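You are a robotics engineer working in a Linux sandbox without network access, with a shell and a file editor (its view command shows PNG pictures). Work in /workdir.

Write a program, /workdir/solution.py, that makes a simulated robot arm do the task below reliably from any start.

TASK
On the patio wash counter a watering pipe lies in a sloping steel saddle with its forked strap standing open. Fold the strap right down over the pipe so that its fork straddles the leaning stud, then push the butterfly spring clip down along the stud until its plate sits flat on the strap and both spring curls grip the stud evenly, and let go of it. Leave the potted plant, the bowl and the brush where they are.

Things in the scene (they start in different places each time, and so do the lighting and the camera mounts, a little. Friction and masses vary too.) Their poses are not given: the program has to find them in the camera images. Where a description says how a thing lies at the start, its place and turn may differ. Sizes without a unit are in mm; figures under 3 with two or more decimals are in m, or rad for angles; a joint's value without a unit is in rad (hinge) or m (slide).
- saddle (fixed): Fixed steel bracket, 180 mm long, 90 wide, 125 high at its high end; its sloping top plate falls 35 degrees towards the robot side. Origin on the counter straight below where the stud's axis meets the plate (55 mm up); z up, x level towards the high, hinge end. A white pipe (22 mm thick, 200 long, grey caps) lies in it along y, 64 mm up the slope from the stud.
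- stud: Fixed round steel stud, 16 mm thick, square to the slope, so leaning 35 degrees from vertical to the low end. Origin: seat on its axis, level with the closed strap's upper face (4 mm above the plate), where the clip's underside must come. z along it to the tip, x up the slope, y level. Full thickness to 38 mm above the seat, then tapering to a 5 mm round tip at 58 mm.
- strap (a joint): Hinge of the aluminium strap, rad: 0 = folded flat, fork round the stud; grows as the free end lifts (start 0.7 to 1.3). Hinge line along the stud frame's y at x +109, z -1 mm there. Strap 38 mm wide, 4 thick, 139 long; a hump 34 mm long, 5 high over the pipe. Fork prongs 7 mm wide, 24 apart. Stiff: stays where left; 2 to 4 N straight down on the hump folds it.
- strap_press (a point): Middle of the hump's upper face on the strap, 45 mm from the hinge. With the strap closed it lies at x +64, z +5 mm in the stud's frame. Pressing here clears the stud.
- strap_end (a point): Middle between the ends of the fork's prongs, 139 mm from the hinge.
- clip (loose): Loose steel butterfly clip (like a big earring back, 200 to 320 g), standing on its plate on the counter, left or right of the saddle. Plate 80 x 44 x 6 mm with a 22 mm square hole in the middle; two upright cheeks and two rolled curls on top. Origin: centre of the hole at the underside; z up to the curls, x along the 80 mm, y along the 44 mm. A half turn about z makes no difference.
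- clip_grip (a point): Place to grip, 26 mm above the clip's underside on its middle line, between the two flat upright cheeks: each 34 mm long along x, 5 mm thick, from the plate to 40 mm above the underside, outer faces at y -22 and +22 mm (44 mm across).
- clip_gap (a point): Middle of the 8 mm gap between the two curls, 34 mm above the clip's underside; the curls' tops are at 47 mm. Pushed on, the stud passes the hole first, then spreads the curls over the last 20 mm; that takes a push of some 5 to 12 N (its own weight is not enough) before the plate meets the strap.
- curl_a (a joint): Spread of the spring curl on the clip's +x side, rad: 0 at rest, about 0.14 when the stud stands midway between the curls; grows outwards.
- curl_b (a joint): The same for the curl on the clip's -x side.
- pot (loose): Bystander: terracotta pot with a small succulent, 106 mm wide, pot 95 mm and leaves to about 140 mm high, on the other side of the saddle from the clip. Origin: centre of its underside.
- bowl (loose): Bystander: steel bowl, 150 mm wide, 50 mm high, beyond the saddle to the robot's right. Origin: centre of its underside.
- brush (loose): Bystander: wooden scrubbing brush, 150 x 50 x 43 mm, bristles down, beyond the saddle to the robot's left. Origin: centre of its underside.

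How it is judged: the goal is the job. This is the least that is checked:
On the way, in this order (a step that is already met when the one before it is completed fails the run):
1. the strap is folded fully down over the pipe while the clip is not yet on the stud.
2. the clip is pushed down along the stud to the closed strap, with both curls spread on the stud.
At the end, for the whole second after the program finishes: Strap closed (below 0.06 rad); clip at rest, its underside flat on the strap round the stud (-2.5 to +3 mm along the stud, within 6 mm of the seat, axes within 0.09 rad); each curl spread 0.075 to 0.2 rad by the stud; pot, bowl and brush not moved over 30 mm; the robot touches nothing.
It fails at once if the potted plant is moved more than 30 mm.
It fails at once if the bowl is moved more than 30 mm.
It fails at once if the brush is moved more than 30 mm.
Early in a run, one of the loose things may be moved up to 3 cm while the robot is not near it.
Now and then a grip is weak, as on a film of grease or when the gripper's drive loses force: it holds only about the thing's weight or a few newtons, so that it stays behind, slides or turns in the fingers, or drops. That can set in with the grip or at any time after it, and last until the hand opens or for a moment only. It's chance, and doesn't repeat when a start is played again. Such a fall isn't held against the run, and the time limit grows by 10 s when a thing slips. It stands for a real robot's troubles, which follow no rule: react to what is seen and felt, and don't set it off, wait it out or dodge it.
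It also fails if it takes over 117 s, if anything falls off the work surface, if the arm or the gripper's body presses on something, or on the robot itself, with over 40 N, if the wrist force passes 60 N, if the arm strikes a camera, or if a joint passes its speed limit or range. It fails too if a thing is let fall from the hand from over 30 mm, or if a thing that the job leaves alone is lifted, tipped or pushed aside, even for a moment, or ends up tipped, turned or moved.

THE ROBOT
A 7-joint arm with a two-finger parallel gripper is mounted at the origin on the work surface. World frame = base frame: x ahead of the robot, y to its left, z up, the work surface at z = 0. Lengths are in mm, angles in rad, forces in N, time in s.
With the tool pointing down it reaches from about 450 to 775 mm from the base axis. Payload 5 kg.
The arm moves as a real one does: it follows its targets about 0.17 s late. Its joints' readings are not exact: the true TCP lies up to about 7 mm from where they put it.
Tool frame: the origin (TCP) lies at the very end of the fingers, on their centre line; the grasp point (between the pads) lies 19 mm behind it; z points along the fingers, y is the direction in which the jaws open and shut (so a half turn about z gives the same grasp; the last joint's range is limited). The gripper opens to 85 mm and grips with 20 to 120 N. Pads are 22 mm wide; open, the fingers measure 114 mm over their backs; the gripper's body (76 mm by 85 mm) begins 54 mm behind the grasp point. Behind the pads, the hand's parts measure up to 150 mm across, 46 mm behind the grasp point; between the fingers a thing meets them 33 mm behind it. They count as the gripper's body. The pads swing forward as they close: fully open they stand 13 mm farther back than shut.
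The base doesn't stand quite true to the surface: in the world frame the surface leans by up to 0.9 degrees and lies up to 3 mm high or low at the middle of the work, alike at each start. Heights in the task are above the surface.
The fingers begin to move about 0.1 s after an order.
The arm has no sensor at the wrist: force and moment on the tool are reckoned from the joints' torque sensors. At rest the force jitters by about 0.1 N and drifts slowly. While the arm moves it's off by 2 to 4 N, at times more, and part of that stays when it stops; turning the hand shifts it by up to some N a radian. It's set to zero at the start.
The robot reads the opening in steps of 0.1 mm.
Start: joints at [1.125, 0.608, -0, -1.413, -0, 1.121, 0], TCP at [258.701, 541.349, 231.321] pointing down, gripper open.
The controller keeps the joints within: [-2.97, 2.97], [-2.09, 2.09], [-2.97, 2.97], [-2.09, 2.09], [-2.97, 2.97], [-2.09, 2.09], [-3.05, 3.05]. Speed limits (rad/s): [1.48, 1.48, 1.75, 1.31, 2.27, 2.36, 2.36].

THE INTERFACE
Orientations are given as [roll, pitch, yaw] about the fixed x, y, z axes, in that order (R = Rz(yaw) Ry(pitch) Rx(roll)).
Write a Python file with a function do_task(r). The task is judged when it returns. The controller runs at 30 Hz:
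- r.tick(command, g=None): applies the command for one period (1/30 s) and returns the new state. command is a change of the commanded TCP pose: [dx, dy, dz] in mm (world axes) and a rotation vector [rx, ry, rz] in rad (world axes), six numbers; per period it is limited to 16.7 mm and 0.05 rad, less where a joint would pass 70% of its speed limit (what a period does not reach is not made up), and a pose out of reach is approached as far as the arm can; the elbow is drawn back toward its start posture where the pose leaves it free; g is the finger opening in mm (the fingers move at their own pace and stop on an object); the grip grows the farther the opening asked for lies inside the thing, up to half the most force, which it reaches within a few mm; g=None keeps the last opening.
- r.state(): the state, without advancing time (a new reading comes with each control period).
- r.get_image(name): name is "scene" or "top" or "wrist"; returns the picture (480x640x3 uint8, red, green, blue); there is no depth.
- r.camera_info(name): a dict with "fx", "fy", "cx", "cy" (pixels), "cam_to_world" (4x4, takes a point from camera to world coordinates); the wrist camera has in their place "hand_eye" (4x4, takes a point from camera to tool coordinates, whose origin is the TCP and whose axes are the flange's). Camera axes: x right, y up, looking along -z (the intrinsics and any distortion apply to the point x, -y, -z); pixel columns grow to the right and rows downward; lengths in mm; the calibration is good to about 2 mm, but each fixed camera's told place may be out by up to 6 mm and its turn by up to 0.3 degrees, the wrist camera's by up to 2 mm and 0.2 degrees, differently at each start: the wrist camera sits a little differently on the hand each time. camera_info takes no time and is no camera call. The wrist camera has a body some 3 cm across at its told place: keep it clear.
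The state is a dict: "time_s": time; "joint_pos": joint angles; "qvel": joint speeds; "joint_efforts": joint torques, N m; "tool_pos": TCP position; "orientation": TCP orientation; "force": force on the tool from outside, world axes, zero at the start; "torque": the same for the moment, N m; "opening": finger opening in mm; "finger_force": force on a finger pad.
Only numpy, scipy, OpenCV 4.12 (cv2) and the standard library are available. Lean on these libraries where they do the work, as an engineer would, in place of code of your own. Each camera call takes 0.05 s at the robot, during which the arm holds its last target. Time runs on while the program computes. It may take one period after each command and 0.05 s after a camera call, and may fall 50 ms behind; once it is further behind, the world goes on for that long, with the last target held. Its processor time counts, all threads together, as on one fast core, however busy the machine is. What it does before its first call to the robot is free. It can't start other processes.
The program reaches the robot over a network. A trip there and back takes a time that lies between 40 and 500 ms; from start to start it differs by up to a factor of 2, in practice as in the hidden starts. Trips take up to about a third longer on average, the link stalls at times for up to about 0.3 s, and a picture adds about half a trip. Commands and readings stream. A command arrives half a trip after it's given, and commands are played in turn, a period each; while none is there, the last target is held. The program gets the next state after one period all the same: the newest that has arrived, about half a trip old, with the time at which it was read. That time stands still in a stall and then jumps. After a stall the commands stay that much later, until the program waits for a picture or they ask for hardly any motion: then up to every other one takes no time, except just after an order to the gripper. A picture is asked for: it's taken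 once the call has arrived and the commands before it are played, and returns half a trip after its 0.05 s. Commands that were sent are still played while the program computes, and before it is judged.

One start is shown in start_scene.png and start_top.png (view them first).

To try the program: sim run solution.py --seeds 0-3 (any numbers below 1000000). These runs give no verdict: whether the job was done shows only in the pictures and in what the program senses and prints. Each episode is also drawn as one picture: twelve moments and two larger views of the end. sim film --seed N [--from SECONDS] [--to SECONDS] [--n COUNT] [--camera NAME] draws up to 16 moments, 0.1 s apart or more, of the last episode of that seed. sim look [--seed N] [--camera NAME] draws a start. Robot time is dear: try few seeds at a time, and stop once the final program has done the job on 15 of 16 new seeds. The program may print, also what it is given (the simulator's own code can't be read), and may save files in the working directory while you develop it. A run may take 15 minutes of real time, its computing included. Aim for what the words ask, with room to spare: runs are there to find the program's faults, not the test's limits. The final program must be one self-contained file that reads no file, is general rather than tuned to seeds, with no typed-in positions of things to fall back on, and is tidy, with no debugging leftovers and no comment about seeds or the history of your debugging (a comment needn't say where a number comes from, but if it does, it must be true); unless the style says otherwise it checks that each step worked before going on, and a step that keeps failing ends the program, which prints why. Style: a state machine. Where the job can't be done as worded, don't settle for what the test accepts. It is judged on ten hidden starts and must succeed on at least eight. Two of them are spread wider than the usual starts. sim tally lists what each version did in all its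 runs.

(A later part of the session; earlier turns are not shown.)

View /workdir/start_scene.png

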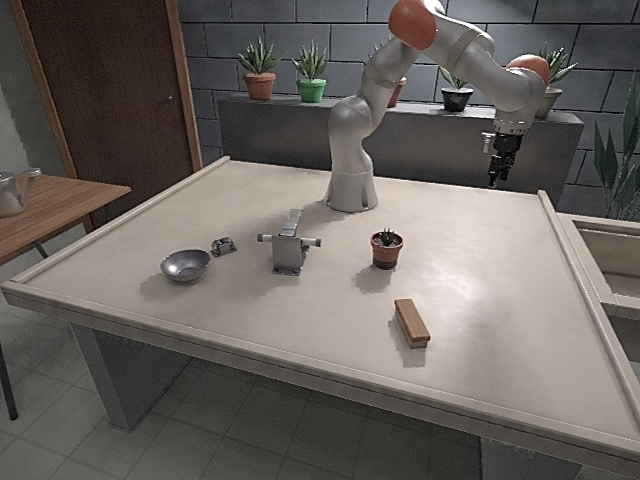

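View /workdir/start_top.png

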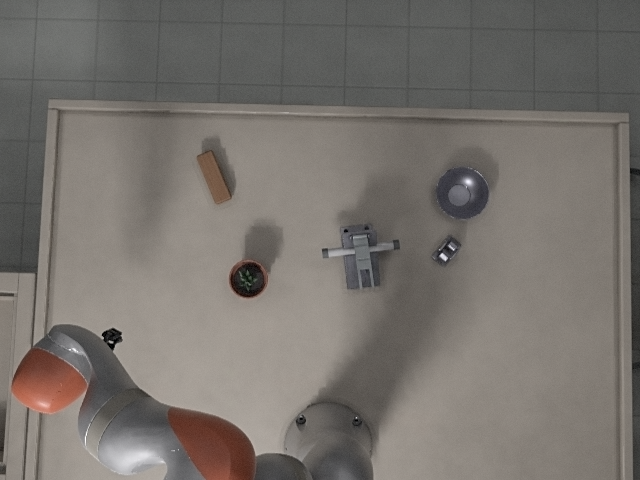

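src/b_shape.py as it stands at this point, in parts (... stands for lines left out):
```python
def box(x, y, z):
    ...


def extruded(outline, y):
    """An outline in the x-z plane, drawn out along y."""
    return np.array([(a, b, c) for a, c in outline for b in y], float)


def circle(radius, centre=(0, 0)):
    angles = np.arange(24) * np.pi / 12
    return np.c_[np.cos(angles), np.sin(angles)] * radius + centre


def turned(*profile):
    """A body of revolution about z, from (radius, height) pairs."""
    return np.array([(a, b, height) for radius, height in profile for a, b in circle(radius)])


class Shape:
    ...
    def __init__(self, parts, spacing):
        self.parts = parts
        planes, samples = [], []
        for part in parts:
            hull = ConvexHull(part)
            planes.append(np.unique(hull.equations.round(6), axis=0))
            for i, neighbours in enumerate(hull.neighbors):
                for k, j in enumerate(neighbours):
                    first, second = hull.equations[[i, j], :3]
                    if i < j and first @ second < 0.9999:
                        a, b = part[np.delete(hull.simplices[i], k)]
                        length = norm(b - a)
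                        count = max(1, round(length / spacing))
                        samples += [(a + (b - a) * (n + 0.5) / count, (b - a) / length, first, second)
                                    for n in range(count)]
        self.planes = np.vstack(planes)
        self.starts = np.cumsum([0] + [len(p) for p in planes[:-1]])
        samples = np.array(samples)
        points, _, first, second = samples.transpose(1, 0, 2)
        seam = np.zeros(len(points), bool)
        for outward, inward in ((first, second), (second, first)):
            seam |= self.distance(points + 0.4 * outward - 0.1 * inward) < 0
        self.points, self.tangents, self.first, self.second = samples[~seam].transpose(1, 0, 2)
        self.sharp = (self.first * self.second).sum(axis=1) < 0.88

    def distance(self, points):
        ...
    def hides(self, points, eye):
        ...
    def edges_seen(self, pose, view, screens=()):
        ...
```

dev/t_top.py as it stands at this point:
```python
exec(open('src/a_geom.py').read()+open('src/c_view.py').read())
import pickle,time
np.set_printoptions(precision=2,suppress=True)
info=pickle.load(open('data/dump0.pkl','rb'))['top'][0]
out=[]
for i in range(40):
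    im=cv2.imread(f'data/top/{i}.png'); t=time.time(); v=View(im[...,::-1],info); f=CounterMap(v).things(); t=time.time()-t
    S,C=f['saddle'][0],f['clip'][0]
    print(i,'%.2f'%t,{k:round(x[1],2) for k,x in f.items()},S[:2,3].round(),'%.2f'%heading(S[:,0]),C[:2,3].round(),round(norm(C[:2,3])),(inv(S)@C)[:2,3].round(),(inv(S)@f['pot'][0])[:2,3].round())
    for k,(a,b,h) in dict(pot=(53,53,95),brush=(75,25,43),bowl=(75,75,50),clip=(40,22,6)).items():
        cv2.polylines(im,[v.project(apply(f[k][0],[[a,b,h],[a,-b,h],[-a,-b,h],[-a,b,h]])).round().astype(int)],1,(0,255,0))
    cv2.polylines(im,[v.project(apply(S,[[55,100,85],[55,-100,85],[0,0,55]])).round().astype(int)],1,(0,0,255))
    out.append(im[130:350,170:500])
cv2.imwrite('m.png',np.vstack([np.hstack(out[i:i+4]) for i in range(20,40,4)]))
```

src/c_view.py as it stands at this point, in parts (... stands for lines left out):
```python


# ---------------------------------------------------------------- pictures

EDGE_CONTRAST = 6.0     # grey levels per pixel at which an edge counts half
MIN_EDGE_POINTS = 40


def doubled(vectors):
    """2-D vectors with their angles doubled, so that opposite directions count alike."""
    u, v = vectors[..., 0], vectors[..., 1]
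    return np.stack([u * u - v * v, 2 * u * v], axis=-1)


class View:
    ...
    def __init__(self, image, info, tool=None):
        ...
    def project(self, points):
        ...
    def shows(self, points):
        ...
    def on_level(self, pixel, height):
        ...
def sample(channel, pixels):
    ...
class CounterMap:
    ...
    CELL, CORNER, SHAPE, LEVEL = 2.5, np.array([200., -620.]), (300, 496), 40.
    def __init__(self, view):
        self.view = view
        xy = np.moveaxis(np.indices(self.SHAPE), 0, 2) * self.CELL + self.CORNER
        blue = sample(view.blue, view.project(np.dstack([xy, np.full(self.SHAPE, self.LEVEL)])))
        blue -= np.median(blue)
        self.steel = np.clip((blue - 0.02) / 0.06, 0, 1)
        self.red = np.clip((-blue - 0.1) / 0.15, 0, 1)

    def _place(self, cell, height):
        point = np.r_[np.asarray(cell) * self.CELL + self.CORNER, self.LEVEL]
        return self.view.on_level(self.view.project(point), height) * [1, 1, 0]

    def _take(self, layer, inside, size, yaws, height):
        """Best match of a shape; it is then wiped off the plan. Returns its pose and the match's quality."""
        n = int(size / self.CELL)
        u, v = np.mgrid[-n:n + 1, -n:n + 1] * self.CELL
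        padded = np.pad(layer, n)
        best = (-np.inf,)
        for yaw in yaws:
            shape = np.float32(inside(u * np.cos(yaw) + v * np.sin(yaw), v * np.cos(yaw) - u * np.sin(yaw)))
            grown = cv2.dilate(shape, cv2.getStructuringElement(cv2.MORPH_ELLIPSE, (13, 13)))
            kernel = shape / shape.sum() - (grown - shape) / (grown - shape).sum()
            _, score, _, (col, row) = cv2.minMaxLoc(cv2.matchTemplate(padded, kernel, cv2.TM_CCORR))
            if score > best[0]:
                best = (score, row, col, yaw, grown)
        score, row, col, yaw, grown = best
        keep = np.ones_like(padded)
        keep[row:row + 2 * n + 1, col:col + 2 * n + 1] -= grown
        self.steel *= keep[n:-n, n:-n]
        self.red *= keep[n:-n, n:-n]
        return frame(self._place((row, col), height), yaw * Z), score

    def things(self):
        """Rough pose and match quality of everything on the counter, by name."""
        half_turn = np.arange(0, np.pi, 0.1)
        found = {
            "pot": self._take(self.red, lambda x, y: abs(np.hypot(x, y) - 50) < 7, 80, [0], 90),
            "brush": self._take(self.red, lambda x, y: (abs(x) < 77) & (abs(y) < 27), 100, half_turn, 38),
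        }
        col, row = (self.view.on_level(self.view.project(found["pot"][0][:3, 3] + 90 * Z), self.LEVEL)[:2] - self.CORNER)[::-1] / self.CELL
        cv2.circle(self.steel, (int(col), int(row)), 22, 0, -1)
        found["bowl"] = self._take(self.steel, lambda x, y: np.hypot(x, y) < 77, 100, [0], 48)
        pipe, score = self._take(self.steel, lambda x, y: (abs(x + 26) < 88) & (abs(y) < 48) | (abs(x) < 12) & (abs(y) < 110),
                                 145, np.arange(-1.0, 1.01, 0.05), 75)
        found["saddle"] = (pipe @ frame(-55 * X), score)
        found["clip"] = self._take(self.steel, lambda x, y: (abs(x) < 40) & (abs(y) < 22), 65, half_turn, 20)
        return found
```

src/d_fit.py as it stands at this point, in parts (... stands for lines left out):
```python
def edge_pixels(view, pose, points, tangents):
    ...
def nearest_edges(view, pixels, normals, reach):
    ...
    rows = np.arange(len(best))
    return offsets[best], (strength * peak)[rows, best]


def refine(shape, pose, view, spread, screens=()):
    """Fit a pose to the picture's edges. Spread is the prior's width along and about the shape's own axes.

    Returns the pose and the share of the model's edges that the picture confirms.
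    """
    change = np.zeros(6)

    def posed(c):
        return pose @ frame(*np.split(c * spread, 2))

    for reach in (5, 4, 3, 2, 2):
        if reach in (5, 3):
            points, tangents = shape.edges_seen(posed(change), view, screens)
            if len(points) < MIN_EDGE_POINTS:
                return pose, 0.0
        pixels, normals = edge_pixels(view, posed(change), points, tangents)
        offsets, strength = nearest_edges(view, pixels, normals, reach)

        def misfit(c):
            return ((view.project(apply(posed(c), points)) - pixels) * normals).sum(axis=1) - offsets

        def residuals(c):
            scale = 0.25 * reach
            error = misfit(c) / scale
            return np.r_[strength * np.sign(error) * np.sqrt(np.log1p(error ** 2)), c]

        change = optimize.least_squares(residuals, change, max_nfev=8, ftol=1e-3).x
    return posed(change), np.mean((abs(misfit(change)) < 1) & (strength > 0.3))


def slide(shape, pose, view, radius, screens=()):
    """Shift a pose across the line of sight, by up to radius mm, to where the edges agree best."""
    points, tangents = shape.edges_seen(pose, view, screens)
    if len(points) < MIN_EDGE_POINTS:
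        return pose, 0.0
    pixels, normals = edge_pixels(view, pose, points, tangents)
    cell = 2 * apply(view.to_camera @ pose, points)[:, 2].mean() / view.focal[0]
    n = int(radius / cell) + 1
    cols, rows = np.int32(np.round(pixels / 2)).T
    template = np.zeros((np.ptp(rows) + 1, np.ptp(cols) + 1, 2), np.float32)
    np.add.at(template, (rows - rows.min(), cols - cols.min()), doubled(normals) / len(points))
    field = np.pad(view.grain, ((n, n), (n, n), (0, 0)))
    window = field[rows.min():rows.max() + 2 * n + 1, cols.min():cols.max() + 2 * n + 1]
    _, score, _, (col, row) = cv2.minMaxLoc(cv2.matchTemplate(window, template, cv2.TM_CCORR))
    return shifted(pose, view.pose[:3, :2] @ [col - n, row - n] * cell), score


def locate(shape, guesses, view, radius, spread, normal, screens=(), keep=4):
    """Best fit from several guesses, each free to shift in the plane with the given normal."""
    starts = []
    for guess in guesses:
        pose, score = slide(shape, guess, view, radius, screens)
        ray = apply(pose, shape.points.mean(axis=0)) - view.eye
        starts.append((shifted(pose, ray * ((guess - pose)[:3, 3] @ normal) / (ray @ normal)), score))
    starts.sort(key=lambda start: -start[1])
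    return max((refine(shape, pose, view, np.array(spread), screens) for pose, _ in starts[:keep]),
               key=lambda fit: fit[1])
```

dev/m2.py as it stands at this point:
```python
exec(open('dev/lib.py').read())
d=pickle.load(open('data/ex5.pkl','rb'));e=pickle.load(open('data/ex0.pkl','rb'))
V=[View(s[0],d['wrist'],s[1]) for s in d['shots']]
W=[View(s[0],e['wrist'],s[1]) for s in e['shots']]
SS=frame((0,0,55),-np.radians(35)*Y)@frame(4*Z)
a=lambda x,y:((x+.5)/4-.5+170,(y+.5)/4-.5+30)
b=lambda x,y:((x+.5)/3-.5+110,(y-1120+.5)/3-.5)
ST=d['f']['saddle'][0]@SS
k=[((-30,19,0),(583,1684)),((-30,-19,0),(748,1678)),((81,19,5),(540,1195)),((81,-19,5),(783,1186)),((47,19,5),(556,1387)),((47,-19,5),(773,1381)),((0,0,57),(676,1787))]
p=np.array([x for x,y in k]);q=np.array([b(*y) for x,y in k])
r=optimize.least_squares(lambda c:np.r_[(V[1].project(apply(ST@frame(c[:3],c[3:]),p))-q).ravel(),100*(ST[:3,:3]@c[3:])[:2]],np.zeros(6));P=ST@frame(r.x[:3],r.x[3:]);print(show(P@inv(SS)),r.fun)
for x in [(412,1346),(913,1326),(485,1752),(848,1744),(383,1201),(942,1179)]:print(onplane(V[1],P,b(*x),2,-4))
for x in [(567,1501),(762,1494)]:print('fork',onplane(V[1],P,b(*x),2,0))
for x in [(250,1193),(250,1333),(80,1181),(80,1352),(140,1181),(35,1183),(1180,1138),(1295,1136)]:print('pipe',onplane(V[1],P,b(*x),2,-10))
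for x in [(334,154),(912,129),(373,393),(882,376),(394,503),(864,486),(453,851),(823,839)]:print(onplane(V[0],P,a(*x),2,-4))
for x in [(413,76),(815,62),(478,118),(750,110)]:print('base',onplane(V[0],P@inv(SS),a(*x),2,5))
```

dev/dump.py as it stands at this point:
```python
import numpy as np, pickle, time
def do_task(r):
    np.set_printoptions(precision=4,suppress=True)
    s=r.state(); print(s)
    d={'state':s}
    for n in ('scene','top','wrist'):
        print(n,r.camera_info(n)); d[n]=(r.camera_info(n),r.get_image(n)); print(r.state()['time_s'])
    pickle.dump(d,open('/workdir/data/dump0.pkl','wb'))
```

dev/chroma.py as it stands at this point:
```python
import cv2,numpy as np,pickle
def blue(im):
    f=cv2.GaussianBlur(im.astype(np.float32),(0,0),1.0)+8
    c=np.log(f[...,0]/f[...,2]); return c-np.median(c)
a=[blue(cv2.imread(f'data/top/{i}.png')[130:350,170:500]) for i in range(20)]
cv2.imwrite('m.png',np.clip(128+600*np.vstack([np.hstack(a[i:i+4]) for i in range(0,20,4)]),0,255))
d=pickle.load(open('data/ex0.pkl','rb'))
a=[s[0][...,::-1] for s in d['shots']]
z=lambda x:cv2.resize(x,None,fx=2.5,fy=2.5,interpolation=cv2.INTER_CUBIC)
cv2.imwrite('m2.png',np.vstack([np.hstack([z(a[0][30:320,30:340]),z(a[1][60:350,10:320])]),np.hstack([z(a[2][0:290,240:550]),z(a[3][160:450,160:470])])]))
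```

```bash
cd /workdir; cat > src/0_head.py <<'E'
"""Fold the strap over the pipe, then push the butterfly clip home on the stud.

The top camera gives the rough layout. Exact poses come from fitting solid models to the edges in the wrist
camera's pictures; clip and stud are measured in the same picture, so the arm's and the camera's errors cancel.
The arm cannot reach a near stud along its axis, so the clip is picked up with the hand leaning over it.
The state machine is the class Job. Lengths are in mm, angles in rad, forces in N.
"""
from collections import Counter, namedtuple
from enum import Enum, auto

E
cat > src/b_things.py <<'E'


def strap_parts():
    """In the hinge's frame."""
    return [box((-28, 0), (-19, 19), (-3, 1)), box((-62, -28), (-19, 19), (1, 6)),
            box((-89, -62), (-19, 19), (-3, 1)),
            box((-139, -89), (12, 19), (-3, 1)), box((-139, -89), (-19, -12), (-3, 1))]


def saddle_parts():
    """Sloping plate, pipe, caps, stud, foot and upright, in the stud's frame."""
    width, pipe = (-45, 45), (64, -10.7)
    return [box((-57.8, 51.9), width, (-9.7, -4)), box((76.5, 122), width, (-9.7, -4)),
            extruded(circle(11, pipe), (-87.2, 87.2)),
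            extruded(circle(13.2, pipe), (87.2, 104)), extruded(circle(13.2, pipe), (-104, -87.2)),
            turned((8, -4), (8, 38), (2.5, 56.5)),
            apply(inv(STUD_IN_SADDLE), box((-47.5, 129.7), width, (0, 5))),
            apply(inv(STUD_IN_SADDLE), box((94.2, 100.5), width, (5, 116)))]


def clip_parts(spread):
    """Plate, cheeks and curls; each curl is a faceted band that ends in a roll."""
    outer = np.array([(18.6, 6), (34.2, 12.1), (36.6, 28.2), (31.2, 40.8), (20.1, 46.7), (10.3, 43.5)])
    inner = outer + 0.1 * ((20, 28) - outer)
    curl = [extruded(np.r_[outer[i:i + 2], inner[i:i + 2]], (-12, 12)) for i in range(5)]
    curl.append(extruded(circle(9, (13, 34)), (-12, 12)))
    bend = frame(CURL_ROOT, spread * Y) @ frame(-CURL_ROOT)
    half = [box((-17, 17), (17, 21.8), (6, 39.7))] + [apply(bend, part) for part in curl]
    return [box((-40, 40), (-22, 22), (0, 6))] + half + [apply(HALF_TURN, part) for part in half]


def finger_parts(opening):
    """Pads and linkages, in the tool's frame."""
    gap, back = opening / 2, np.interp(opening, (0, 44, 64, 85), (0, 2, 6, 13))
    pad = box((-11, 11), (gap, gap + 14), (-38 - back, -back))
    linkage = np.r_[box((-14, 14), (gap, gap + 20), [-38 - back]), box((-19, 19), (gap, 62 + back), [-66]),
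                    box((-19, 19), (15, 45), [-105])]
    return [pad, linkage, apply(HALF_TURN, pad), apply(HALF_TURN, linkage)]


def hand_parts(opening):
    """Fingers, gripper body, camera and the arm's wrist."""
    return finger_parts(opening) + [box((-38, 38), (-43, 43), (-150, -73)), box((38, 93), (-35, 9), (-175, -124)),
                                    turned((52, -150), (85, -300), sides=8)]


def hinge(angle):
    """The strap's frame in the stud's."""
    return frame((109, 0, -1), angle * Y)


SLOPE = np.radians(35)
STUD_IN_SADDLE = frame(55 * Z, -SLOPE * Y) @ frame(4 * Z)
STUD_LENGTH = 58
CURL_ROOT = np.array([20., 0, 6])
HALF_TURN = frame(rotvec=np.pi * Z)

Jaws = namedtuple("Jaws", "width opening turn height")
ON_CHEEKS = Jaws(width=44, opening=68, turn=0, height=29)
ON_CURLS = Jaws(width=73, opening=85, turn=np.pi / 2, height=25)

STRAP = Shape(strap_parts(), 3)
SADDLE = Shape(saddle_parts(), 3)
SADDLE_CLOSED = Shape(saddle_parts() + [apply(hinge(0), part) for part in strap_parts()], 3)
CLIP = Shape(clip_parts(0), 2)
CLIP_SPREAD = Shape(clip_parts(0.14), 2)
OPENINGS = (*ON_CHEEKS[:2], *ON_CURLS[:2])
FINGERS = {opening: Shape(finger_parts(opening) + [box((-38, 38), (-43, 43), (-150, -100))], 50)
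           for opening in OPENINGS}
HAND = {opening: Shape(hand_parts(opening), 25) for opening in OPENINGS}
BULK = {
    "saddle": Shape([np.r_[apply(inv(STUD_IN_SADDLE), box((-48, 130), (-45, 45), [0])),
                           box((-58, 122), (-45, 45), [-4])],
                     box((51, 77), (-104, 104), (-24, 3)), box((-8, 8), (-8, 8), (0, STUD_LENGTH))], 20),
    "clip": Shape([np.r_[box((-40, 40), (-22, 22), (0, 30)), box((-28, 28), (-22, 22), [47])]], 20),
    "pot": Shape([turned((45, 0), (58, 95), (52, 145), sides=12)], 40),
    "bowl": Shape([turned((60, 0), (79, 52), sides=12)], 40),
    "brush": Shape([box((-77, 77), (-27, 27), (0, 45))], 40),
}

# The ways the clip can lie on the counter.
UPRIGHT = frame()
ON_END = frame((-22, 0, 40.4), 1.72 * Y)
ON_SIDE = frame((0, 22, 22), np.pi / 2 * X)
ON_BACK = frame(46.7 * Z, np.pi * Y)
E
python3 - <<'E'
s=open('src/b_shape.py').read()
s=s.replace('''def circle(radius, centre=(0, 0)):
    angles = np.arange(24) * np.pi / 12''','''def circle(radius, centre=(0, 0), sides=24):
    angles = np.arange(sides) * 2 * np.pi / sides''')
s=s.replace('def turned(*profile):','def turned(*profile, sides=24):').replace('in circle(radius)])','in circle(radius, sides=sides)])')
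s=s.replace("        self.parts = parts\n","")
open('src/b_shape.py','w').write(s)
s=open('src/c_view.py').read()
i=s.index('    def _place');
s=s[:i]+'''    def _take(self, layer, inside, size, yaws, height):
        """Pose and quality of the best match of an outline, which is then wiped off the plan."""
        n = int(size / self.CELL)
        u, v = np.mgrid[-n:n + 1, -n:n + 1] * self.CELL
        padded = np.pad(layer, n)
        matches = []
        for yaw in yaws:
            shape = np.float32(inside(u * np.cos(yaw) + v * np.sin(yaw), v * np.cos(yaw) - u * np.sin(yaw)))
            grown = cv2.dilate(shape, cv2.getStructuringElement(cv2.MORPH_ELLIPSE, (13, 13)))
            kernel = shape / shape.sum() - (grown - shape) / (grown - shape).sum()
            _, score, _, (col, row) = cv2.minMaxLoc(cv2.matchTemplate(padded, kernel, cv2.TM_CCORR))
            matches.append((score, row, col, yaw, shape))
        score, row, col, yaw, shape = max(matches, key=lambda match: match[0])
        taken = np.zeros(padded.shape, bool)
        taken[row:row + 2 * n + 1, col:col + 2 * n + 1] = ndimage.binary_fill_holes(shape)
        taken = ndimage.binary_dilation(taken, iterations=3)[n:-n, n:-n]
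        self.steel[taken] = self.red[taken] = 0
        pixel = self.view.project(np.r_[self.CORNER + self.CELL * np.array([row, col]), self.LEVEL])
        return Fit(frame(self.view.on_level(pixel, height) - height * Z, yaw * Z), score)

    def things(self):
        """A rough fit of everything on the counter, by name."""
        def saddle(x, y):
            return (abs(x - 29) < 88) & (abs(y) < 48) | (abs(x - 55) < 12) & (abs(y) < 110)

        any_yaw = np.arange(0, np.pi, 0.1)
        return {
            "brush": self._take(self.red, lambda x, y: (abs(x) < 77) & (abs(y) < 27), 100, any_yaw, 38),
            "pot": self._take(self.red, lambda x, y: abs(np.hypot(x, y) - 50) < 7, 80, [0], 90),
            "bowl": self._take(self.steel, lambda x, y: np.hypot(x, y) < 77, 100, [0], 48),
            "saddle": self._take(self.steel, saddle, 150, np.arange(-1.0, 1.01, 0.05), 75),
            "clip": self._take(self.steel, lambda x, y: (abs(x) < 40) & (abs(y) < 22), 65, any_yaw, 20),
        }
'''
s=s.replace('MIN_EDGE_POINTS = 40\n','MIN_EDGE_POINTS = 40\n\nFit = namedtuple("Fit", "pose quality")\n')
open('src/c_view.py','w').write(s)
s=open('src/d_fit.py').read()
s=s.replace('return pose, 0.0','return Fit(pose, 0.0)').replace('return posed(change), np.mean((abs(misfit(change)) < 1) & (strength > 0.3))','return Fit(posed(change), np.mean((abs(misfit(change)) < 1) & (strength > 0.3)))')
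s=s.replace('return shifted(pose, view.pose[:3, :2] @ [col - n, row - n] * cell), score','return Fit(shifted(pose, view.pose[:3, :2] @ [col - n, row - n] * cell), score)')
s=s.replace("Returns the pose and the share of","The fit's quality is the share of")
s=s[:s.index('def locate')]+'''def best_of(fits):
    return max(fits, key=lambda fit: fit.quality)


def locate(shape, guesses, view, radius, spread, screens=(), level=False, keep=4):
    """The best fit that starts from one of the guesses. With level, the guesses keep their height as they slide."""
    starts = []
    for guess in guesses:
        pose, score = slide(shape, guess, view, radius, screens)
        if level:
            ray = apply(pose, shape.points.mean(axis=0)) - view.eye
            pose = shifted(pose, ray * (guess - pose)[2, 3] / ray[2])
        starts.append(Fit(pose, score))
    starts.sort(key=lambda start: -start.quality)
    return best_of(refine(shape, start.pose, view, spread, screens) for start in starts[:keep])
'''
open('src/d_fit.py','w').write(s)
E
cat > src/e_arm.py <<'E'


# ---------------------------------------------------------------- the arm

RATE = 30
SHOULDER_HEIGHT, UPPER_ARM, FOREARM, WRIST_TO_TCP = 360, 420, 400, 299.4
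GRASP_DEPTH = 19
# Working range and speed of joints 1, 2, 4, 5, 6 and 7; the controller keeps joint 3 near zero.
JOINT_LOW = np.array([-2.6, -1.9, -2.07, -2.6, 0.25, -2.75])
JOINT_HIGH = np.array([2.6, 1.9, -0.45, 2.6, 2.0, 2.75])
JOINT_SPEED = 0.55 * np.array([1.48, 1.48, 1.31, 2.27, 2.36, 2.36])
TURN_SPEED = 1.2
CONTACT_LEAD = 0.7      # a hard contact takes about 21 N for each mm that the target runs ahead
ARM_STIFFNESS = 50


class Stop(Exception):
    """The job cannot go on."""


def pointing_down(pos, yaw, lean=0.0):
    """A tool pose; lean moves the wrist towards the yaw's direction, which is the camera's side."""
    return frame(pos, yaw * Z) @ frame(rotvec=lean * Y) @ frame(rotvec=np.pi * X)


def joints_for(tool):
    wrist = apply(tool, -WRIST_TO_TCP * Z) - SHOULDER_HEIGHT * Z
    bend = np.arccos(np.clip((wrist @ wrist - UPPER_ARM ** 2 - FOREARM ** 2) / (2 * UPPER_ARM * FOREARM), -1, 1))
    shoulder = angle_between(wrist, Z) - np.arctan2(FOREARM * np.sin(bend), UPPER_ARM + FOREARM * np.cos(bend))
    forearm = frame(rotvec=heading(wrist) * Z) @ frame(rotvec=(shoulder + bend) * Y)
    hand = Rotation.from_matrix((forearm.T @ tool @ HALF_TURN)[:3, :3]).as_euler("ZYZ")
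    return np.r_[heading(wrist), shoulder, -bend, hand]


def tool_for(q):
    return (frame(SHOULDER_HEIGHT * Z, q[0] * Z) @ frame(rotvec=q[1] * Y) @ frame(UPPER_ARM * Z, -q[2] * Y)
            @ frame(FOREARM * Z, q[3] * Z) @ frame(rotvec=q[4] * Y) @ frame(WRIST_TO_TCP * Z, q[5] * Z) @ HALF_TURN)


def reachable(tool, spare=0.0):
    q = joints_for(tool)
    return bool(np.all((q > JOINT_LOW + spare) & (q < JOINT_HIGH - spare)))


def backed_off(tool, distance):
    return tool @ frame(-distance * Z)


class Arm:
    """Smooth and guarded motion over a slow link. Keeps count of the pose that has been commanded."""

    def __init__(self, robot):
        self.robot = robot
        self.state = robot.state()
        self.target = self.pose

    @property
    def pose(self):
        return frame(self.state["tool_pos"], Rotation.from_euler("xyz", self.state["orientation"]).as_rotvec())

    @property
    def opening(self):
        return self.state["opening"]

    def command(self, target, opening=None):
        self.state = self.robot.tick(difference(target, self.target), opening)
        self.target = target

    def settle(self):
        """Wait for the arm to arrive. If it stops short, the count starts afresh from where it stands."""
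        for n in range(3 * RATE):
            self.command(self.target)
            error = difference(self.target, self.pose)
            if abs(np.asarray(self.state["qvel"])).max() < 0.012:
                if norm(error[:3]) < 0.4 and norm(error[3:]) < 0.002:
                    return True
                if n > 1.3 * RATE:
                    break
        self.target = self.pose
        return False

    def follow(self, curve, speed, opening=None):
        """Send a curve, a function from 0..1 to tool poses, with a gentle start and end."""
        poses = [curve(s) for s in np.linspace(0, 1, 21)]
        steps = np.array([difference(b, a) for a, b in zip(poses, poses[1:])])
        joints = abs(np.diff([joints_for(pose) for pose in poses], axis=0)) / JOINT_SPEED
        times = np.c_[joints, norm(steps[:, :3], axis=1) / speed, norm(steps[:, 3:], axis=1) / TURN_SPEED]
        times = np.r_[0, np.cumsum(ndimage.uniform_filter1d(times.max(axis=1), 3) + 0.006)]
        count = int(times[-1] * np.pi / 2 * RATE) + 1
        for phase in np.linspace(0, np.pi, count + 1)[1:]:
            self.command(curve(np.interp((1 - np.cos(phase)) / 2 * times[-1], times, np.linspace(0, 1, 21))), opening)

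    def line(self, goal, speed=150, opening=None):
        start, step = self.target, difference(goal, self.target)
        self.follow(lambda s: advanced(start, s * step), speed, opening)

    def arrive(self):
        """Come to rest on the target, making up for whatever the controller left out."""
        goal = self.target
        if not self.settle():
            self.line(goal, 60)
            if not self.settle():
                raise Stop("the arm does not reach its target")

    def resting_force(self):
        readings = []
        for _ in range(3):
            self.command(self.target)
            readings.append(self.state["force"])
        return np.mean(readings, axis=0)

    def press(self, direction, free, travel, limit, zero, lead=3.0):
        """Advance until the force passes limit (True) or travel is used up (False).

        The target is never more than lead ahead of the last reading, and after the free stretch only
        CONTACT_LEAD. That bounds the force of a hard contact however late the readings are.
        """
        start, sent = self.target, 0.0
        for _ in range(15 * RATE):
            done = difference(self.pose, start)[:3] @ direction
            force = self.state["force"] - zero
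            give = max(0.0, -force @ direction) / ARM_STIFFNESS
            if norm(force) > limit:
                self.command(shifted(start, min(sent, done + give) * direction))
                return True
            if done > travel - 0.4 - 2 * give:
                break
            allowed = done + give + np.clip(free - done, CONTACT_LEAD, lead)
            sent = np.clip(min(allowed, travel), sent, sent + lead / 12)
            self.command(shifted(start, sent * direction))
        return False

    def set_fingers(self, opening):
        """Order an opening and wait until the fingers have moved and stopped."""
        before = last = self.opening
        changed = self.state["time_s"]
        for _ in range(2 * RATE):
            self.command(self.target, opening)
            if abs(self.opening - last) > 0.25:
                last, changed = self.opening, self.state["time_s"]
            if abs(last - opening) < 1 or (abs(last - before) > 2 and self.state["time_s"] - changed > 0.2):
                return

    def wrist_view(self):
        self.arrive()
        image = self.robot.get_image("wrist")
        self.command(self.target)
        return View(image, self.robot.camera_info("wrist"), self.pose)

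    def top_view(self):
        return View(self.robot.get_image("top"), self.robot.camera_info("top"))

    def fingers(self):
        """What the hand hides from its own camera, as a screen."""
        return FINGERS[min(FINGERS, key=lambda opening: abs(opening - self.opening))], self.pose
E
cat > src/f_plan.py <<'E'


# ---------------------------------------------------------------- planning

APPROACH = 55           # straight run of the open hand to and from the clip
LIFT = 18               # straight run of the held clip from and to the counter
ABOVE_TIP = STUD_LENGTH + 5
HOVER = 22              # the clip arrives this far above that point, in case it has sagged in the fingers
MARGIN = 8

Grip = namedtuple("Grip", "jaws tool")      # the tool's pose is in the clip's frame


def grips(jaws, leans):
    """Grips with the hand leaning by the given degrees from the clip's z, from either side."""
    return [Grip(jaws, pointing_down(jaws.height * Z, jaws.turn + side, np.radians(lean)) @ frame(GRASP_DEPTH * Z))
            for lean in leans for side in (0, np.pi)]


FITTING_GRIPS = grips(ON_CHEEKS, (25, 35, 15, 45))
SHIFTING_GRIPS = grips(ON_CHEEKS, (0, 15, -15, 30, -30, 50, -50, 140, -140)) + grips(ON_CURLS, (0, 45, -45))


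def camera_uphill(grip):
    """The same grip on the symmetric clip, named so that the camera is on the clip's +x side."""
    return grip if grip.tool[1, 1] < 0 else grip._replace(tool=HALF_TURN @ grip.tool)


class Scene:
    """Where things are, and which motions have room among them."""

    def __init__(self):
        self.places = {}
        self.counter_height = 0.0

    @property
    def stud(self):
        return self.places["saddle"]

    def on_stud(self, height):
        return self.stud @ frame(height * Z)

    def room(self, shape, pose, ignore=("clip",)):
        """Least distance from a shape to the things on the counter."""
        least = np.inf
        for name, place in self.places.items():
            if name not in ignore:
                local = inv(place) @ pose
                gap = BULK[name].distance(apply(local, shape.points)).min()
                if gap < 40:
                    gap = min(gap, shape.distance(apply(inv(local), BULK[name].points)).min())
                least = min(least, gap)
        return least

    def headroom(self, shape, pose):
        return apply(pose, shape.points)[:, 2].min() - self.counter_height

    def can_grasp(self, clip, grip, margin=MARGIN):
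        tool, hand = clip @ grip.tool, HAND[grip.jaws.opening]
        run = [tool, backed_off(tool, APPROACH / 2), backed_off(tool, APPROACH), shifted(tool, LIFT * Z)]
        return (angle_between(tool[:3, 2], -Z) < np.radians(56) and self.headroom(hand, tool) > 2
                and all(reachable(pose, 0.02) for pose in run)
                and all(self.room(hand, pose) > margin for pose in run))

    def can_fit(self, grip, spare):
        """Whether the clip can be brought onto the stud in this grip."""
        tool = camera_uphill(grip).tool
        x, _, z = apply(tool, -GRASP_DEPTH * Z)
        above, seated = self.on_stud(ABOVE_TIP) @ tool, self.stud @ tool
        return (grip.jaws is ON_CHEEKS and abs(x) < 16 and 20 < z < 44
                and all(reachable(pose, spare) for pose in (shifted(above, HOVER * Z), above, seated))
                and self.room(HAND[grip.jaws.width], seated) > 0)

    def fitting_grip(self, clip, margin=MARGIN):
        return next((grip for grip in FITTING_GRIPS if self.can_grasp(clip, grip, margin) and self.can_fit(grip, 0.03)),
                    None)

    def free_spot(self, grip, near, rests):
        """A pose on the counter, close to a point, at which the held clip can be put down and taken up again."""
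        spots = [frame(rotvec=bearing * Z) @ frame((reach, 0, self.counter_height))
                 for reach in (480, 530, 580) for bearing in np.arange(-0.95, 0.96, 0.1)]
        spots = [spot for spot in spots if self.room(BULK["clip"], spot) > 60]
        for spot in sorted(spots, key=lambda spot: norm(spot[:3, 3] - near))[:12]:
            for rest in rests:
                for clip in (rest, rest @ HALF_TURN):
                    axis = (clip @ grip.tool)[:3, 2]
                    if angle_between(axis, -Z) > np.radians(56):
                        continue
                    poses = [spot @ frame(rotvec=yaw * Z) @ clip for yaw in np.arange(8) * np.pi / 4]
                    for pose in sorted(poses, key=lambda pose: abs(joints_for(pose @ grip.tool)[3:]).sum()):
                        if self.can_grasp(pose, grip, 2 * MARGIN) and self._can_go_on(pose, rest):
                            return pose
        return None

    def _can_go_on(self, clip, rest):
        if rest is UPRIGHT:
            return self.fitting_grip(clip, 3 * MARGIN) is not None
        return any(self.can_grasp(clip, grip, 2 * MARGIN) for grip in grips(ON_CHEEKS, (50, -50)))

    def shifting_grip(self, clip):
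        """A grip in which a hemmed-in or fallen clip can be put down in a better way."""
        for margin in (MARGIN, 2):
            usable = [grip for grip in SHIFTING_GRIPS if self.can_grasp(clip, grip, margin)]
            for rest in (UPRIGHT, ON_END):
                for grip in usable:
                    if self.free_spot(grip, clip[:3, 3], [rest]) is not None:
                        return grip
        return None

    def route(self, start, goal, grip=None):
        """A joint-space curve between two tool poses that rises no more than is needed to clear everything."""
        def clearance(tool):
            if grip is None:
                return min(self.room(HAND[85], tool, ignore=()), self.headroom(HAND[85], tool))
            bodies = (HAND[grip.jaws.width], tool), (BULK["clip"], tool @ inv(grip.tool))
            return min(min(self.room(*body), self.headroom(*body)) for body in bodies)

        def bezier(rise):
            top = max(start[2, 3], goal[2, 3]) + rise
            knots = np.array([joints_for(pose) for pose in (
                start, shifted(start, max(0, top - start[2, 3]) * Z), shifted(goal, max(0, top - goal[2, 3]) * Z), goal)])
            return lambda s: tool_for([(1 - s) ** 3, 3 * s * (1 - s) ** 2, 3 * s * s * (1 - s), s ** 3] @ knots)

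        stations = np.linspace(0, 1, 25)
        wanted = np.minimum(20, np.minimum(clearance(start) + 40 * stations ** 2,
                                           clearance(goal) + 40 * (1 - stations) ** 2) - 3)
        for rise in (-60, 0, 40, 80, 140, 220):
            curve = bezier(rise)
            if all(clearance(curve(s)) > least for s, least in zip(stations, wanted)):
                return curve
        raise Stop("there is no clear way for the hand")
E
cat > src/g_job.py <<'E'


# ---------------------------------------------------------------- the state machine

SEEN_FROM_TOP = {"pot": 0.2, "brush": 0.4, "bowl": 0.5, "saddle": 0.55, "clip": 0.25}
GOOD_FIT = 0.62
STRAP_CLOSED = 0.03
TOUCH_FORCE = 9
STRAP_FORCE = 12
SEAT_FORCE = 19
BEFORE_CURLS = 26       # height of the clip on the stud at which the curls do not touch it yet
MAX_VISITS = 5

# Widths of the priors for the fits: along and about the model's axes.
LOOSE = (5, 5, 5, 0.05, 0.05, 0.05)
STANDING = (5, 5, 5, 0.01, 0.01, 0.03)
KNOWN = (0.7, 0.7, 0.7, 0.001, 0.001, 0.001)


class State(Enum):
    SURVEY = auto()
    MEASURE_SADDLE = auto()
    FOLD_STRAP = auto()
    CHECK_STRAP = auto()
    FIND_CLIP = auto()
    GRASP = auto()
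    LIFT = auto()
    SET_DOWN = auto()
    CARRY = auto()
    THREAD = auto()
    PUSH = auto()
    RELEASE = auto()
    INSPECT = auto()
    REGRIP = auto()
    SEARCH = auto()
    DONE = auto()


class Job:
    """Each state is the method of the same name: it acts, checks the outcome and returns the next state."""

    def __init__(self, robot):
        self.arm = Arm(robot)
        self.scene = Scene()
        self.home = self.arm.pose
        self.overview = {}              # the top camera's first fits
        self.top_error = np.zeros(3)    # takes the top camera's positions to the wrist camera's
        self.strap_angle = None
        self.grip = None
        self.direct = False             # whether the grip is meant to go straight to the stud

    def run(self):
        state, visits = State.SURVEY, Counter()
        try:
            while state is not State.DONE:
                visits[state] += 1
                if visits[state] > MAX_VISITS:
                    raise Stop(f"no success after {MAX_VISITS} tries")
                self.say(state.name)
                state = getattr(self, state.name.lower())()
            self.say("done: the strap is closed and the clip is seated")
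        except Stop as reason:
            self.say(f"stopped in {state.name}: {reason}")

    def say(self, text):
        print(f"{self.arm.state['time_s']:5.1f} s  {text}")

    # ------------------------------------------------------------ the strap

    def survey(self):
        self.overview = CounterMap(self.arm.top_view()).things()
        for name, fit in self.overview.items():
            if fit.quality > SEEN_FROM_TOP[name]:
                self.scene.places[name] = fit.pose @ STUD_IN_SADDLE if name == "saddle" else fit.pose
        if "saddle" not in self.scene.places:
            self.say("the saddle is not in the top picture")
            return State.SURVEY
        return State.MEASURE_SADDLE

    def measure_saddle(self):
        rough = self.overview["saddle"].pose
        self.travel(self.over_saddle(0, 265), opening=0)
        view, screens = self.arm.wrist_view(), [self.arm.fingers()]
        guesses = [rough @ frame(height * Z, yaw * Z) @ STUD_IN_SADDLE
                   for yaw in np.linspace(-0.06, 0.06, 5) for height in (-5, 3)]
        stud = locate(SADDLE, guesses, view, 25, STANDING, screens, level=True).pose
        self.strap_angle = self.strap_in(view, stud)
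        fit = refine(SADDLE, stud, view, STANDING, screens + [(STRAP, stud @ hinge(self.strap_angle))])
        if fit.quality < GOOD_FIT:
            self.say("the wrist camera does not make out the saddle")
            self.travel(self.home)
            return State.SURVEY
        self.scene.places["saddle"] = fit.pose
        foot = (fit.pose @ inv(STUD_IN_SADDLE))[:3, 3]
        self.top_error, self.scene.counter_height = foot - rough[:3, 3], foot[2]
        return State.FOLD_STRAP

    def fold_strap(self):
        """The shut fingertips follow the hump round the hinge, then press it home."""
        stud = self.scene.stud
        yaw = heading(stud[:, 0])

        def on_hump(angle):
            pad_edge = 11 * np.clip((angle - SLOPE) / 0.4, -1, 1)
            return pointing_down(apply(stud @ hinge(angle), (-45, 0, 6)), yaw) @ frame(pad_edge * X)

        first, last = self.strap_angle + 0.25, 0.18
        self.arm.line(on_hump(first), 200, opening=0)
        self.arm.follow(lambda s: on_hump(first + s * (last - first)), 50)
        self.arm.arrive()
        if not self.arm.press(-stud[:3, 2], 4, 15, STRAP_FORCE, self.arm.resting_force()):
            self.say("the strap met no stop")
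        self.arm.line(shifted(self.arm.target, 8 * stud[:3, 2] + 30 * Z))
        return State.CHECK_STRAP

    def check_strap(self):
        self.arm.line(self.over_saddle(-25, 175), opening=85)
        self.update_places()
        view, screens = self.arm.wrist_view(), [self.arm.fingers()]
        fit = locate(SADDLE, [self.scene.stud], view, 5, STANDING, screens + [(STRAP, self.scene.stud @ hinge(0))])
        if fit.quality < GOOD_FIT:
            return State.MEASURE_SADDLE
        self.strap_angle = self.strap_in(view, fit.pose)
        self.say(f"the strap is at {self.strap_angle:.3f} rad")
        if self.strap_angle > STRAP_CLOSED:
            return State.FOLD_STRAP
        self.scene.places["saddle"] = refine(SADDLE_CLOSED, fit.pose, view, STANDING, screens).pose
        return State.FIND_CLIP if "clip" in self.scene.places else State.SEARCH

    # ------------------------------------------------------------ the clip on the counter

    def search(self):
        """Swing the arm out of the top camera's way and look for the clip."""
        self.travel(self.home, opening=85)
        self.arm.arrive()
        fit = CounterMap(self.arm.top_view()).things()["clip"]
        if fit.quality < SEEN_FROM_TOP["clip"]:
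            raise Stop("the clip is nowhere to be seen")
        self.scene.places["clip"] = shifted(fit.pose, self.top_error)
        return State.FIND_CLIP

    def find_clip(self):
        rough = self.scene.places["clip"]
        fit = self.clip_near(rough)
        if fit.quality < GOOD_FIT:
            self.say("the clip is not where it was expected")
            return State.SEARCH
        self.scene.places["clip"] = fit.pose
        self.scene.counter_height = apply(fit.pose, CLIP.points)[:, 2].min()
        self.grip = self.scene.fitting_grip(fit.pose)
        self.direct = self.grip is not None
        if not self.direct:
            self.say("the clip has to be put down in a better way first")
            self.grip = self.scene.shifting_grip(fit.pose)
        if self.grip is None:
            raise Stop("the hand cannot get at the clip")
        return State.GRASP

    def grasp(self):
        clip = self.scene.places["clip"]
        self.travel(backed_off(clip @ self.grip.tool, APPROACH), opening=self.grip.jaws.opening)
        fit = locate(CLIP, [clip], self.arm.wrist_view(), 10, STANDING, self.screens())
        if fit.quality < GOOD_FIT:
            return State.FIND_CLIP
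        self.scene.places["clip"] = fit.pose
        if self.close_on(fit.pose):
            return State.LIFT
        self.let_go()
        return State.FIND_CLIP

    def lift(self):
        planned = self.grip.tool
        self.arm.line(shifted(self.arm.target, LIFT * Z))
        seen = self.measure_grip(self.arm.wrist_view())
        if not self.holding():
            self.say("the clip stayed behind")
            self.let_go()
            return State.FIND_CLIP
        slip = difference(self.grip.tool, planned)
        if not seen or norm(slip[:3]) > 7 or norm(slip[3:]) > 0.15:
            self.say("the clip has slipped in the fingers")
            self.lower()
            return State.FIND_CLIP
        return State.CARRY if self.direct and self.scene.can_fit(self.grip, 0) else State.SET_DOWN

    def set_down(self):
        here = self.arm.target[:3, 3]
        spot = self.scene.free_spot(self.grip, here, [UPRIGHT, ON_END])
        if spot is None:
            raise Stop("there is no place to put the clip down")
        self.travel(shifted(spot, (LIFT + HOVER) * Z) @ self.grip.tool, self.grip)
        self.measure_grip(self.arm.wrist_view())
        self.scene.places["clip"] = spot
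        if self.holding():
            above = shifted(spot, LIFT * Z) @ self.grip.tool
            if reachable(above):
                self.arm.line(above)
            self.lower()
        return State.FIND_CLIP

    # ------------------------------------------------------------ the clip on the stud

    def carry(self):
        self.grip = camera_uphill(self.grip)
        self.travel(shifted(self.scene.on_stud(ABOVE_TIP), HOVER * Z) @ self.grip.tool, self.grip)
        del self.scene.places["clip"]
        seen = self.measure_grip(self.arm.wrist_view())
        if not self.holding():
            self.say("the clip has dropped")
            return State.INSPECT
        return State.THREAD if seen and self.scene.can_fit(self.grip, 0) else State.SET_DOWN

    def thread(self):
        """Bring the stud through the hole, up to just short of the curls."""
        above = self.scene.on_stud(ABOVE_TIP) @ self.grip.tool
        self.arm.line(above)
        self.arm.arrive()
        run = ABOVE_TIP - BEFORE_CURLS
        if self.arm.press(-self.scene.stud[:3, 2], np.inf, run, TOUCH_FORCE, self.arm.resting_force(), lead=6):
            self.say("the clip caught on the stud")
            self.arm.line(above, 60)
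            self.scene.places["clip"] = self.scene.on_stud(ABOVE_TIP)
            return State.CARRY
        return State.PUSH

    def push(self):
        """Centre the clip on the stud by eye, then push until the plate meets the strap."""
        view = self.arm.wrist_view()
        if not self.measure_grip(view):
            return State.RELEASE
        clip = self.arm.pose @ inv(self.grip.tool)
        self.measure_stud(view, clip)
        height = (inv(self.scene.stud) @ clip)[2, 3]
        centred = self.scene.on_stud(height) @ self.grip.tool
        if not (reachable(centred) and self.scene.can_fit(self.grip, -0.3)):
            return State.RELEASE
        self.arm.line(centred, 20)
        self.arm.settle()
        if not self.arm.press(-self.scene.stud[:3, 2], height - 1.5, height + 3, SEAT_FORCE, self.arm.resting_force()):
            self.say("the clip met no stop")
        return State.RELEASE

    def release(self):
        self.let_go()
        return State.INSPECT

    def inspect(self):
        self.arm.line(self.over_saddle(-60, 135), opening=85)
        view = self.arm.wrist_view()
        fit = self.clip_on_stud(view)
        if fit.quality < GOOD_FIT:
            self.say("the clip is not on the stud")
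            return State.SEARCH
        self.scene.places["clip"] = fit.pose
        self.measure_stud(view, fit.pose)
        seat = inv(self.scene.stud) @ fit.pose
        height, tilt, (along, across, _) = seat[2, 3], angle_between(seat[:3, 2], Z), apply(seat, 34 * Z)
        self.say(f"the clip is {height:.1f} mm above its seat, tilted {tilt:.3f} rad, "
                 f"with its gap {along:.1f}, {across:.1f} mm off the stud")
        seated = height < 1.8 and tilt < 0.05 and abs(along) < 1.3 and abs(across) < 4
        return State.DONE if seated else State.REGRIP

    def regrip(self):
        clip = self.scene.places["clip"]
        self.grip = next((grip for grip in map(camera_uphill, FITTING_GRIPS) if self.scene.can_fit(grip, 0)
                          and reachable(backed_off(clip @ grip.tool, APPROACH)) and reachable(clip @ grip.tool)), None)
        if self.grip is None:
            raise Stop("the hand cannot get at the clip on the stud")
        self.arm.line(backed_off(clip @ self.grip.tool, APPROACH), opening=self.grip.jaws.opening)
        return State.PUSH if self.close_on(clip) else State.RELEASE

    # ------------------------------------------------------------ motions shared by the states

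    def travel(self, goal, grip=None, opening=None):
        self.arm.follow(self.scene.route(self.arm.target, goal, grip), 380, opening)

    def over_saddle(self, along, height):
        """A viewpoint above the saddle, as little beyond along as the arm's reach allows."""
        saddle = self.scene.stud @ inv(STUD_IN_SADDLE)
        return self.viewpoint(pointing_down(apply(saddle, (along + extra, 0, height)), heading(saddle[:, 0]))
                              for extra in (0, 15, -15, 30, -30, 45, -45, 60))

    @staticmethod
    def viewpoint(candidates):
        for tool in candidates:
            if reachable(tool):
                return tool
        raise Stop("no viewpoint is within reach")

    def holding(self):
        return abs(self.arm.opening - self.grip.jaws.width) < 7

    def close_on(self, clip):
        self.arm.line(clip @ self.grip.tool, 100)
        self.arm.arrive()
        self.arm.set_fingers(self.grip.jaws.width - 16)
        return self.holding()

    def let_go(self):
        self.arm.set_fingers(self.grip.jaws.opening)
        self.arm.line(backed_off(self.arm.target, APPROACH))

    def lower(self):
        """Lower the held clip until it touches the counter, and let go of it."""
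        self.arm.settle()
        tool = self.arm.target
        gap = min(self.scene.headroom(CLIP, tool @ inv(self.grip.tool)),
                  self.scene.headroom(HAND[self.grip.jaws.width], tool))
        self.arm.press(-Z, gap - 4, gap + 8, TOUCH_FORCE, self.arm.resting_force(), lead=6)
        self.let_go()

    # ------------------------------------------------------------ measurements shared by the states

    def screens(self):
        return [self.arm.fingers(), (SADDLE_CLOSED, self.scene.stud)]

    def update_places(self):
        """Follow loose things that have been nudged, as far as the arm leaves them in the top camera's sight."""
        for name, fit in CounterMap(self.arm.top_view()).things().items():
            first = self.overview[name]
            if name != "saddle" and name in self.scene.places:
                trusted = fit.quality > 0.8 * first.quality and norm((fit.pose - first.pose)[:3, 3]) < 45
                self.scene.places[name] = shifted((fit if trusted else first).pose, self.top_error)

    def strap_in(self, view, stud):
        """The hinge angle at which the strap's edges agree best with the picture."""
        def agreement(angle):
            pose = stud @ hinge(angle)
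            pixels, normals = edge_pixels(view, pose, *STRAP.edges_seen(pose, view, [self.arm.fingers()]))
            if len(pixels) < MIN_EDGE_POINTS:
                return 0.0
            return (sample(view.grain, pixels[None] / 2)[0] * doubled(normals)).sum(axis=1).mean()

        return max(np.r_[0:0.1:0.005, 0.1:1.6:0.02], key=agreement)

    def measure_stud(self, view, clip):
        fit = refine(SADDLE_CLOSED, self.scene.stud, view, KNOWN, [self.arm.fingers(), (BULK["clip"], clip)])
        if fit.quality > GOOD_FIT:
            self.scene.places["saddle"] = fit.pose

    def clip_near(self, rough):
        """Look down at a place on the counter and fit the clip there, however it lies."""
        spot = np.r_[apply(rough, 22 * Z)[:2], self.scene.counter_height]
        poses = (pointing_down(spot + height * Z, heading(spot), lean) @ frame(ahead * X)
                 for height in (110, 160, 200) for lean in (0, 0.2, 0.4) for ahead in (-20, 10, 40))
        self.travel(self.viewpoint(tool for tool in poses if self.scene.room(HAND[85], tool) > 20), opening=85)
        view = self.arm.wrist_view()

        def lying(rests, yaws):
            guesses = [frame(spot, yaw * Z) @ rest for rest in rests for yaw in yaws]
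            return locate(CLIP, guesses, view, 50, LOOSE, self.screens(), level=True, keep=3 * len(rests))

        fit = lying([UPRIGHT], np.arange(0, np.pi, 0.13))
        if fit.quality < GOOD_FIT + 0.1:
            fit = best_of([fit, lying([ON_END, ON_SIDE, ON_BACK], np.arange(0, 2 * np.pi, 0.15))])
        return fit

    def clip_on_stud(self, view):
        fit = locate(CLIP_SPREAD, [self.scene.on_stud(height) for height in (0, 4)], view, 4, LOOSE, self.screens())
        if fit.quality < GOOD_FIT + 0.1:
            guesses = [self.scene.on_stud(height) @ frame(rotvec=(0, pitch, yaw))
                       for height in (10, 20, 30) for pitch in (-0.2, 0, 0.2) for yaw in (-0.3, -0.15, 0, 0.15, 0.3)]
            fit = best_of([fit, locate(CLIP, guesses, view, 10, LOOSE, self.screens())])
        return fit

    def measure_grip(self, view):
        """Update how the clip sits in the hand. False if it is not seen there."""
        if not self.holding():
            return False
        tool = self.arm.pose
        expected = tool @ inv(self.grip.tool)
        fit = locate(CLIP, [expected], view, 5, LOOSE, self.screens())
        if fit.quality < GOOD_FIT + 0.1:
            pads = backed_off(tool, GRASP_DEPTH)
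            guesses = [pads @ frame(out * Z, turn * Y) @ inv(pads) @ expected
                       for out in (-6, 0, 7, 14, 21) for turn in np.linspace(-0.9, 0.9, 13)]
            fit = best_of([fit, locate(CLIP, guesses, view, 20, LOOSE, self.screens())])
        if fit.quality > GOOD_FIT:
            self.grip = self.grip._replace(tool=inv(fit.pose) @ tool)
        return fit.quality > GOOD_FIT


def do_task(r):
    Job(r).run()
E
cat > dev/trace.py <<'E'


# ---- development tracing
import pickle as _pk, os as _os
np.set_printoptions(precision=2,suppress=True,linewidth=200)
_rec=dict(fits=[],log=[],views=[]); _depth=[0]
def _name(s): return next(k for k,v in globals().items() if v is s)
def _wrap(fn,iscreens):
    def g(shape,p,view,*a,**k):
        _depth[0]+=1; f=fn(shape,p,view,*a,**k); _depth[0]-=1
        if _depth[0]==0:
            T=f.pose; print('      ',view.n,_name(shape),np.r_[T[:3,3],np.degrees(Rotation.from_matrix(T[:3,:3]).as_euler('xyz'))],'q %.2f'%f.quality)
            _rec['fits'].append((view.n,_name(shape),T,f.quality))
        return f
    return g
refine=_wrap(refine,1); locate=_wrap(locate,2)
_vi=View.__init__
def _init(self,image,info,tool=None):
    _vi(self,image,info,tool); self.n=len(_rec['views']); _rec['views'].append((image,info,tool,_job[0].arm.opening,dict(_job[0].scene.places)))
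View.__init__=_init
_cm=Arm.command
def _c(self,t,o=None):
    _cm(self,t,o); _rec['log'].append((t,self.state))
Arm.command=_c
_pr=Arm.press
def _p(self,d,free,travel,limit,zero,**k):
    s=self.target; x=_pr(self,d,free,travel,limit,zero,**k); print('       press',x,'done %.2f of free %.1f'%(difference(self.pose,s)[:3]@d,free),self.state['force']-zero,'ff %.1f'%self.state['finger_force']); return x
Arm.press=_p
_job=[None]
def do_task(r):
    j=_job[0]=Job(r)
    try: j.run()
    finally:
        n='%d'%(_rec['views'][0][0].sum()%100000); print('rec',n); _pk.dump(_rec,open(f'/workdir/data/rec{n}.pkl','wb'))
E
cat > build.sh <<'E'
cd /workdir; cat src/0_head.py src/a_geom.py src/b_shape.py src/b_things.py src/c_view.py src/d_fit.py src/e_arm.py src/f_plan.py src/g_job.py > solution.py; cat solution.py dev/trace.py > dev/traced.py
E
sh build.sh; python3 - <<'E'
s=open('/workdir/dev/lib.py').read().split('\n')
s[1:3]=["exec(open('/workdir/solution.py').read())"]
open('/workdir/dev/lib.py','w').write('\n'.join(s))
E
cat > dev/t_plan.py <<'E'
exec(open('dev/lib.py').read())
info=pickle.load(open('data/dump0.pkl','rb'))['top'][0]
home=pointing_down((258.7,541.3,231.3),1.125);print(joints_for(home),show(tool_for(joints_for(home))))
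lean=lambda g:round(np.degrees(angle_between(g.tool[:3,2],-Z)))
for i in range(40):
    f=CounterMap(View(cv2.imread(f'data/top/{i}.png')[...,::-1],info)).things()
    sc=Scene();sc.places={k:v.pose for k,v in f.items()};sc.places['saddle']=sc.places['saddle']@STUD_IN_SADDLE
    C=sc.places['clip'];t=time.time();g=sc.fitting_grip(C);m=''
    if g is None:
        h=sc.shifting_grip(C);D=sc.free_spot(h,C[:3,3],[UPRIGHT]);m=f'shift {h.jaws.width} {lean(h)} {show(C)} {show(D)}';C=D;g=sc.fitting_grip(C)
    u=camera_uphill(g);c=sc.route(shifted(C@g.tool,LIFT*Z),shifted(sc.on_stud(ABOVE_TIP),HOVER*Z)@u.tool,u)
    print(i,lean(g),m,[round(c(s)[2,3]) for s in (0,.25,.5,.75,1)],'%.2f'%(time.time()-t),round(sc.room(HAND[68],sc.stud@u.tool,('clip','saddle'))))
E
python3 dev/t_plan.py
```

```text
[ 1.12  0.61 -1.41 -0.    1.12 -0.  ] [258.7  541.3  231.3  180.     0.    64.46]
0 35  [31, 114, 147, 153, 137] 0.02 150
1 25  [30, 62, 92, 122, 137] 0.01 27
2 25  [30, 111, 146, 153, 137] 0.02 87
3 25  [30, 112, 146, 153, 137] 0.02 81
4 35  [31, 115, 145, 151, 137] 0.02 121
5 25  [30, 88, 115, 130, 137] 0.02 141
6 25  [30, 112, 146, 153, 137] 0.02 53
7 25  [30, 112, 147, 154, 137] 0.02 68
8 25  [30, 112, 146, 153, 137] 0.02 181
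9 35  [31, 95, 118, 129, 137] 0.02 148
10 25  [30, 88, 116, 131, 137] 0.02 27
11 25  [30, 61, 91, 121, 137] 0.01 92
12 25  [30, 116, 153, 157, 137] 0.02 87
13 25  [30, 116, 155, 157, 137] 0.02 169
14 25  [30, 114, 151, 155, 137] 0.02 118
15 25  [30, 113, 149, 155, 137] 0.02 151
16 25  [30, 113, 148, 154, 137] 0.02 80
17 25  [30, 110, 144, 152, 137] 0.02 109
18 25  [30, 111, 146, 153, 137] 0.02 173
19 25  [30, 109, 142, 151, 137] 0.02 139
20 25  [30, 86, 112, 129, 137] 0.02 59
21 25  [30, 113, 148, 154, 137] 0.02 109
22 25  [30, 112, 147, 154, 137] 0.02 116
23 25  [30, 113, 149, 155, 137] 0.02 70
24 35 shift 73 45 [513.2  174.14   0.     0.     0.     0.  ] [432.21 208.78   0.     0.     0.    25.78] [31, 113, 148, 153, 137] 0.13 170
25 25  [30, 111, 146, 153, 137] 0.02 11
26 35  [31, 113, 148, 153, 137] 0.02 134
27 25  [30, 111, 145, 152, 137] 0.02 106
28 25  [30, 88, 116, 131, 137] 0.02 162
29 25  [30, 111, 145, 152, 137] 0.02 70
30 35 shift 73 0 [551.14 348.68   0.     0.     0.    80.21] [494.46 303.16   0.     0.     0.   -58.49] [31, 113, 147, 153, 137] 0.07 109
31 25  [30, 93, 121, 133, 137] 0.02 147
32 35  [31, 112, 145, 152, 137] 0.02 111
33 25  [30, 60, 89, 121, 137] 0.01 71
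34 25  [30, 114, 150, 155, 137] 0.02 107
35 25  [30, 114, 148, 154, 137] 0.02 111
36 45  [34, 113, 145, 152, 137] 0.03 113
37 45  [34, 113, 146, 152, 137] 0.03 110
38 35  [31, 115, 151, 155, 137] 0.02 168
39 35  [31, 115, 145, 151, 137] 0.02 59
```

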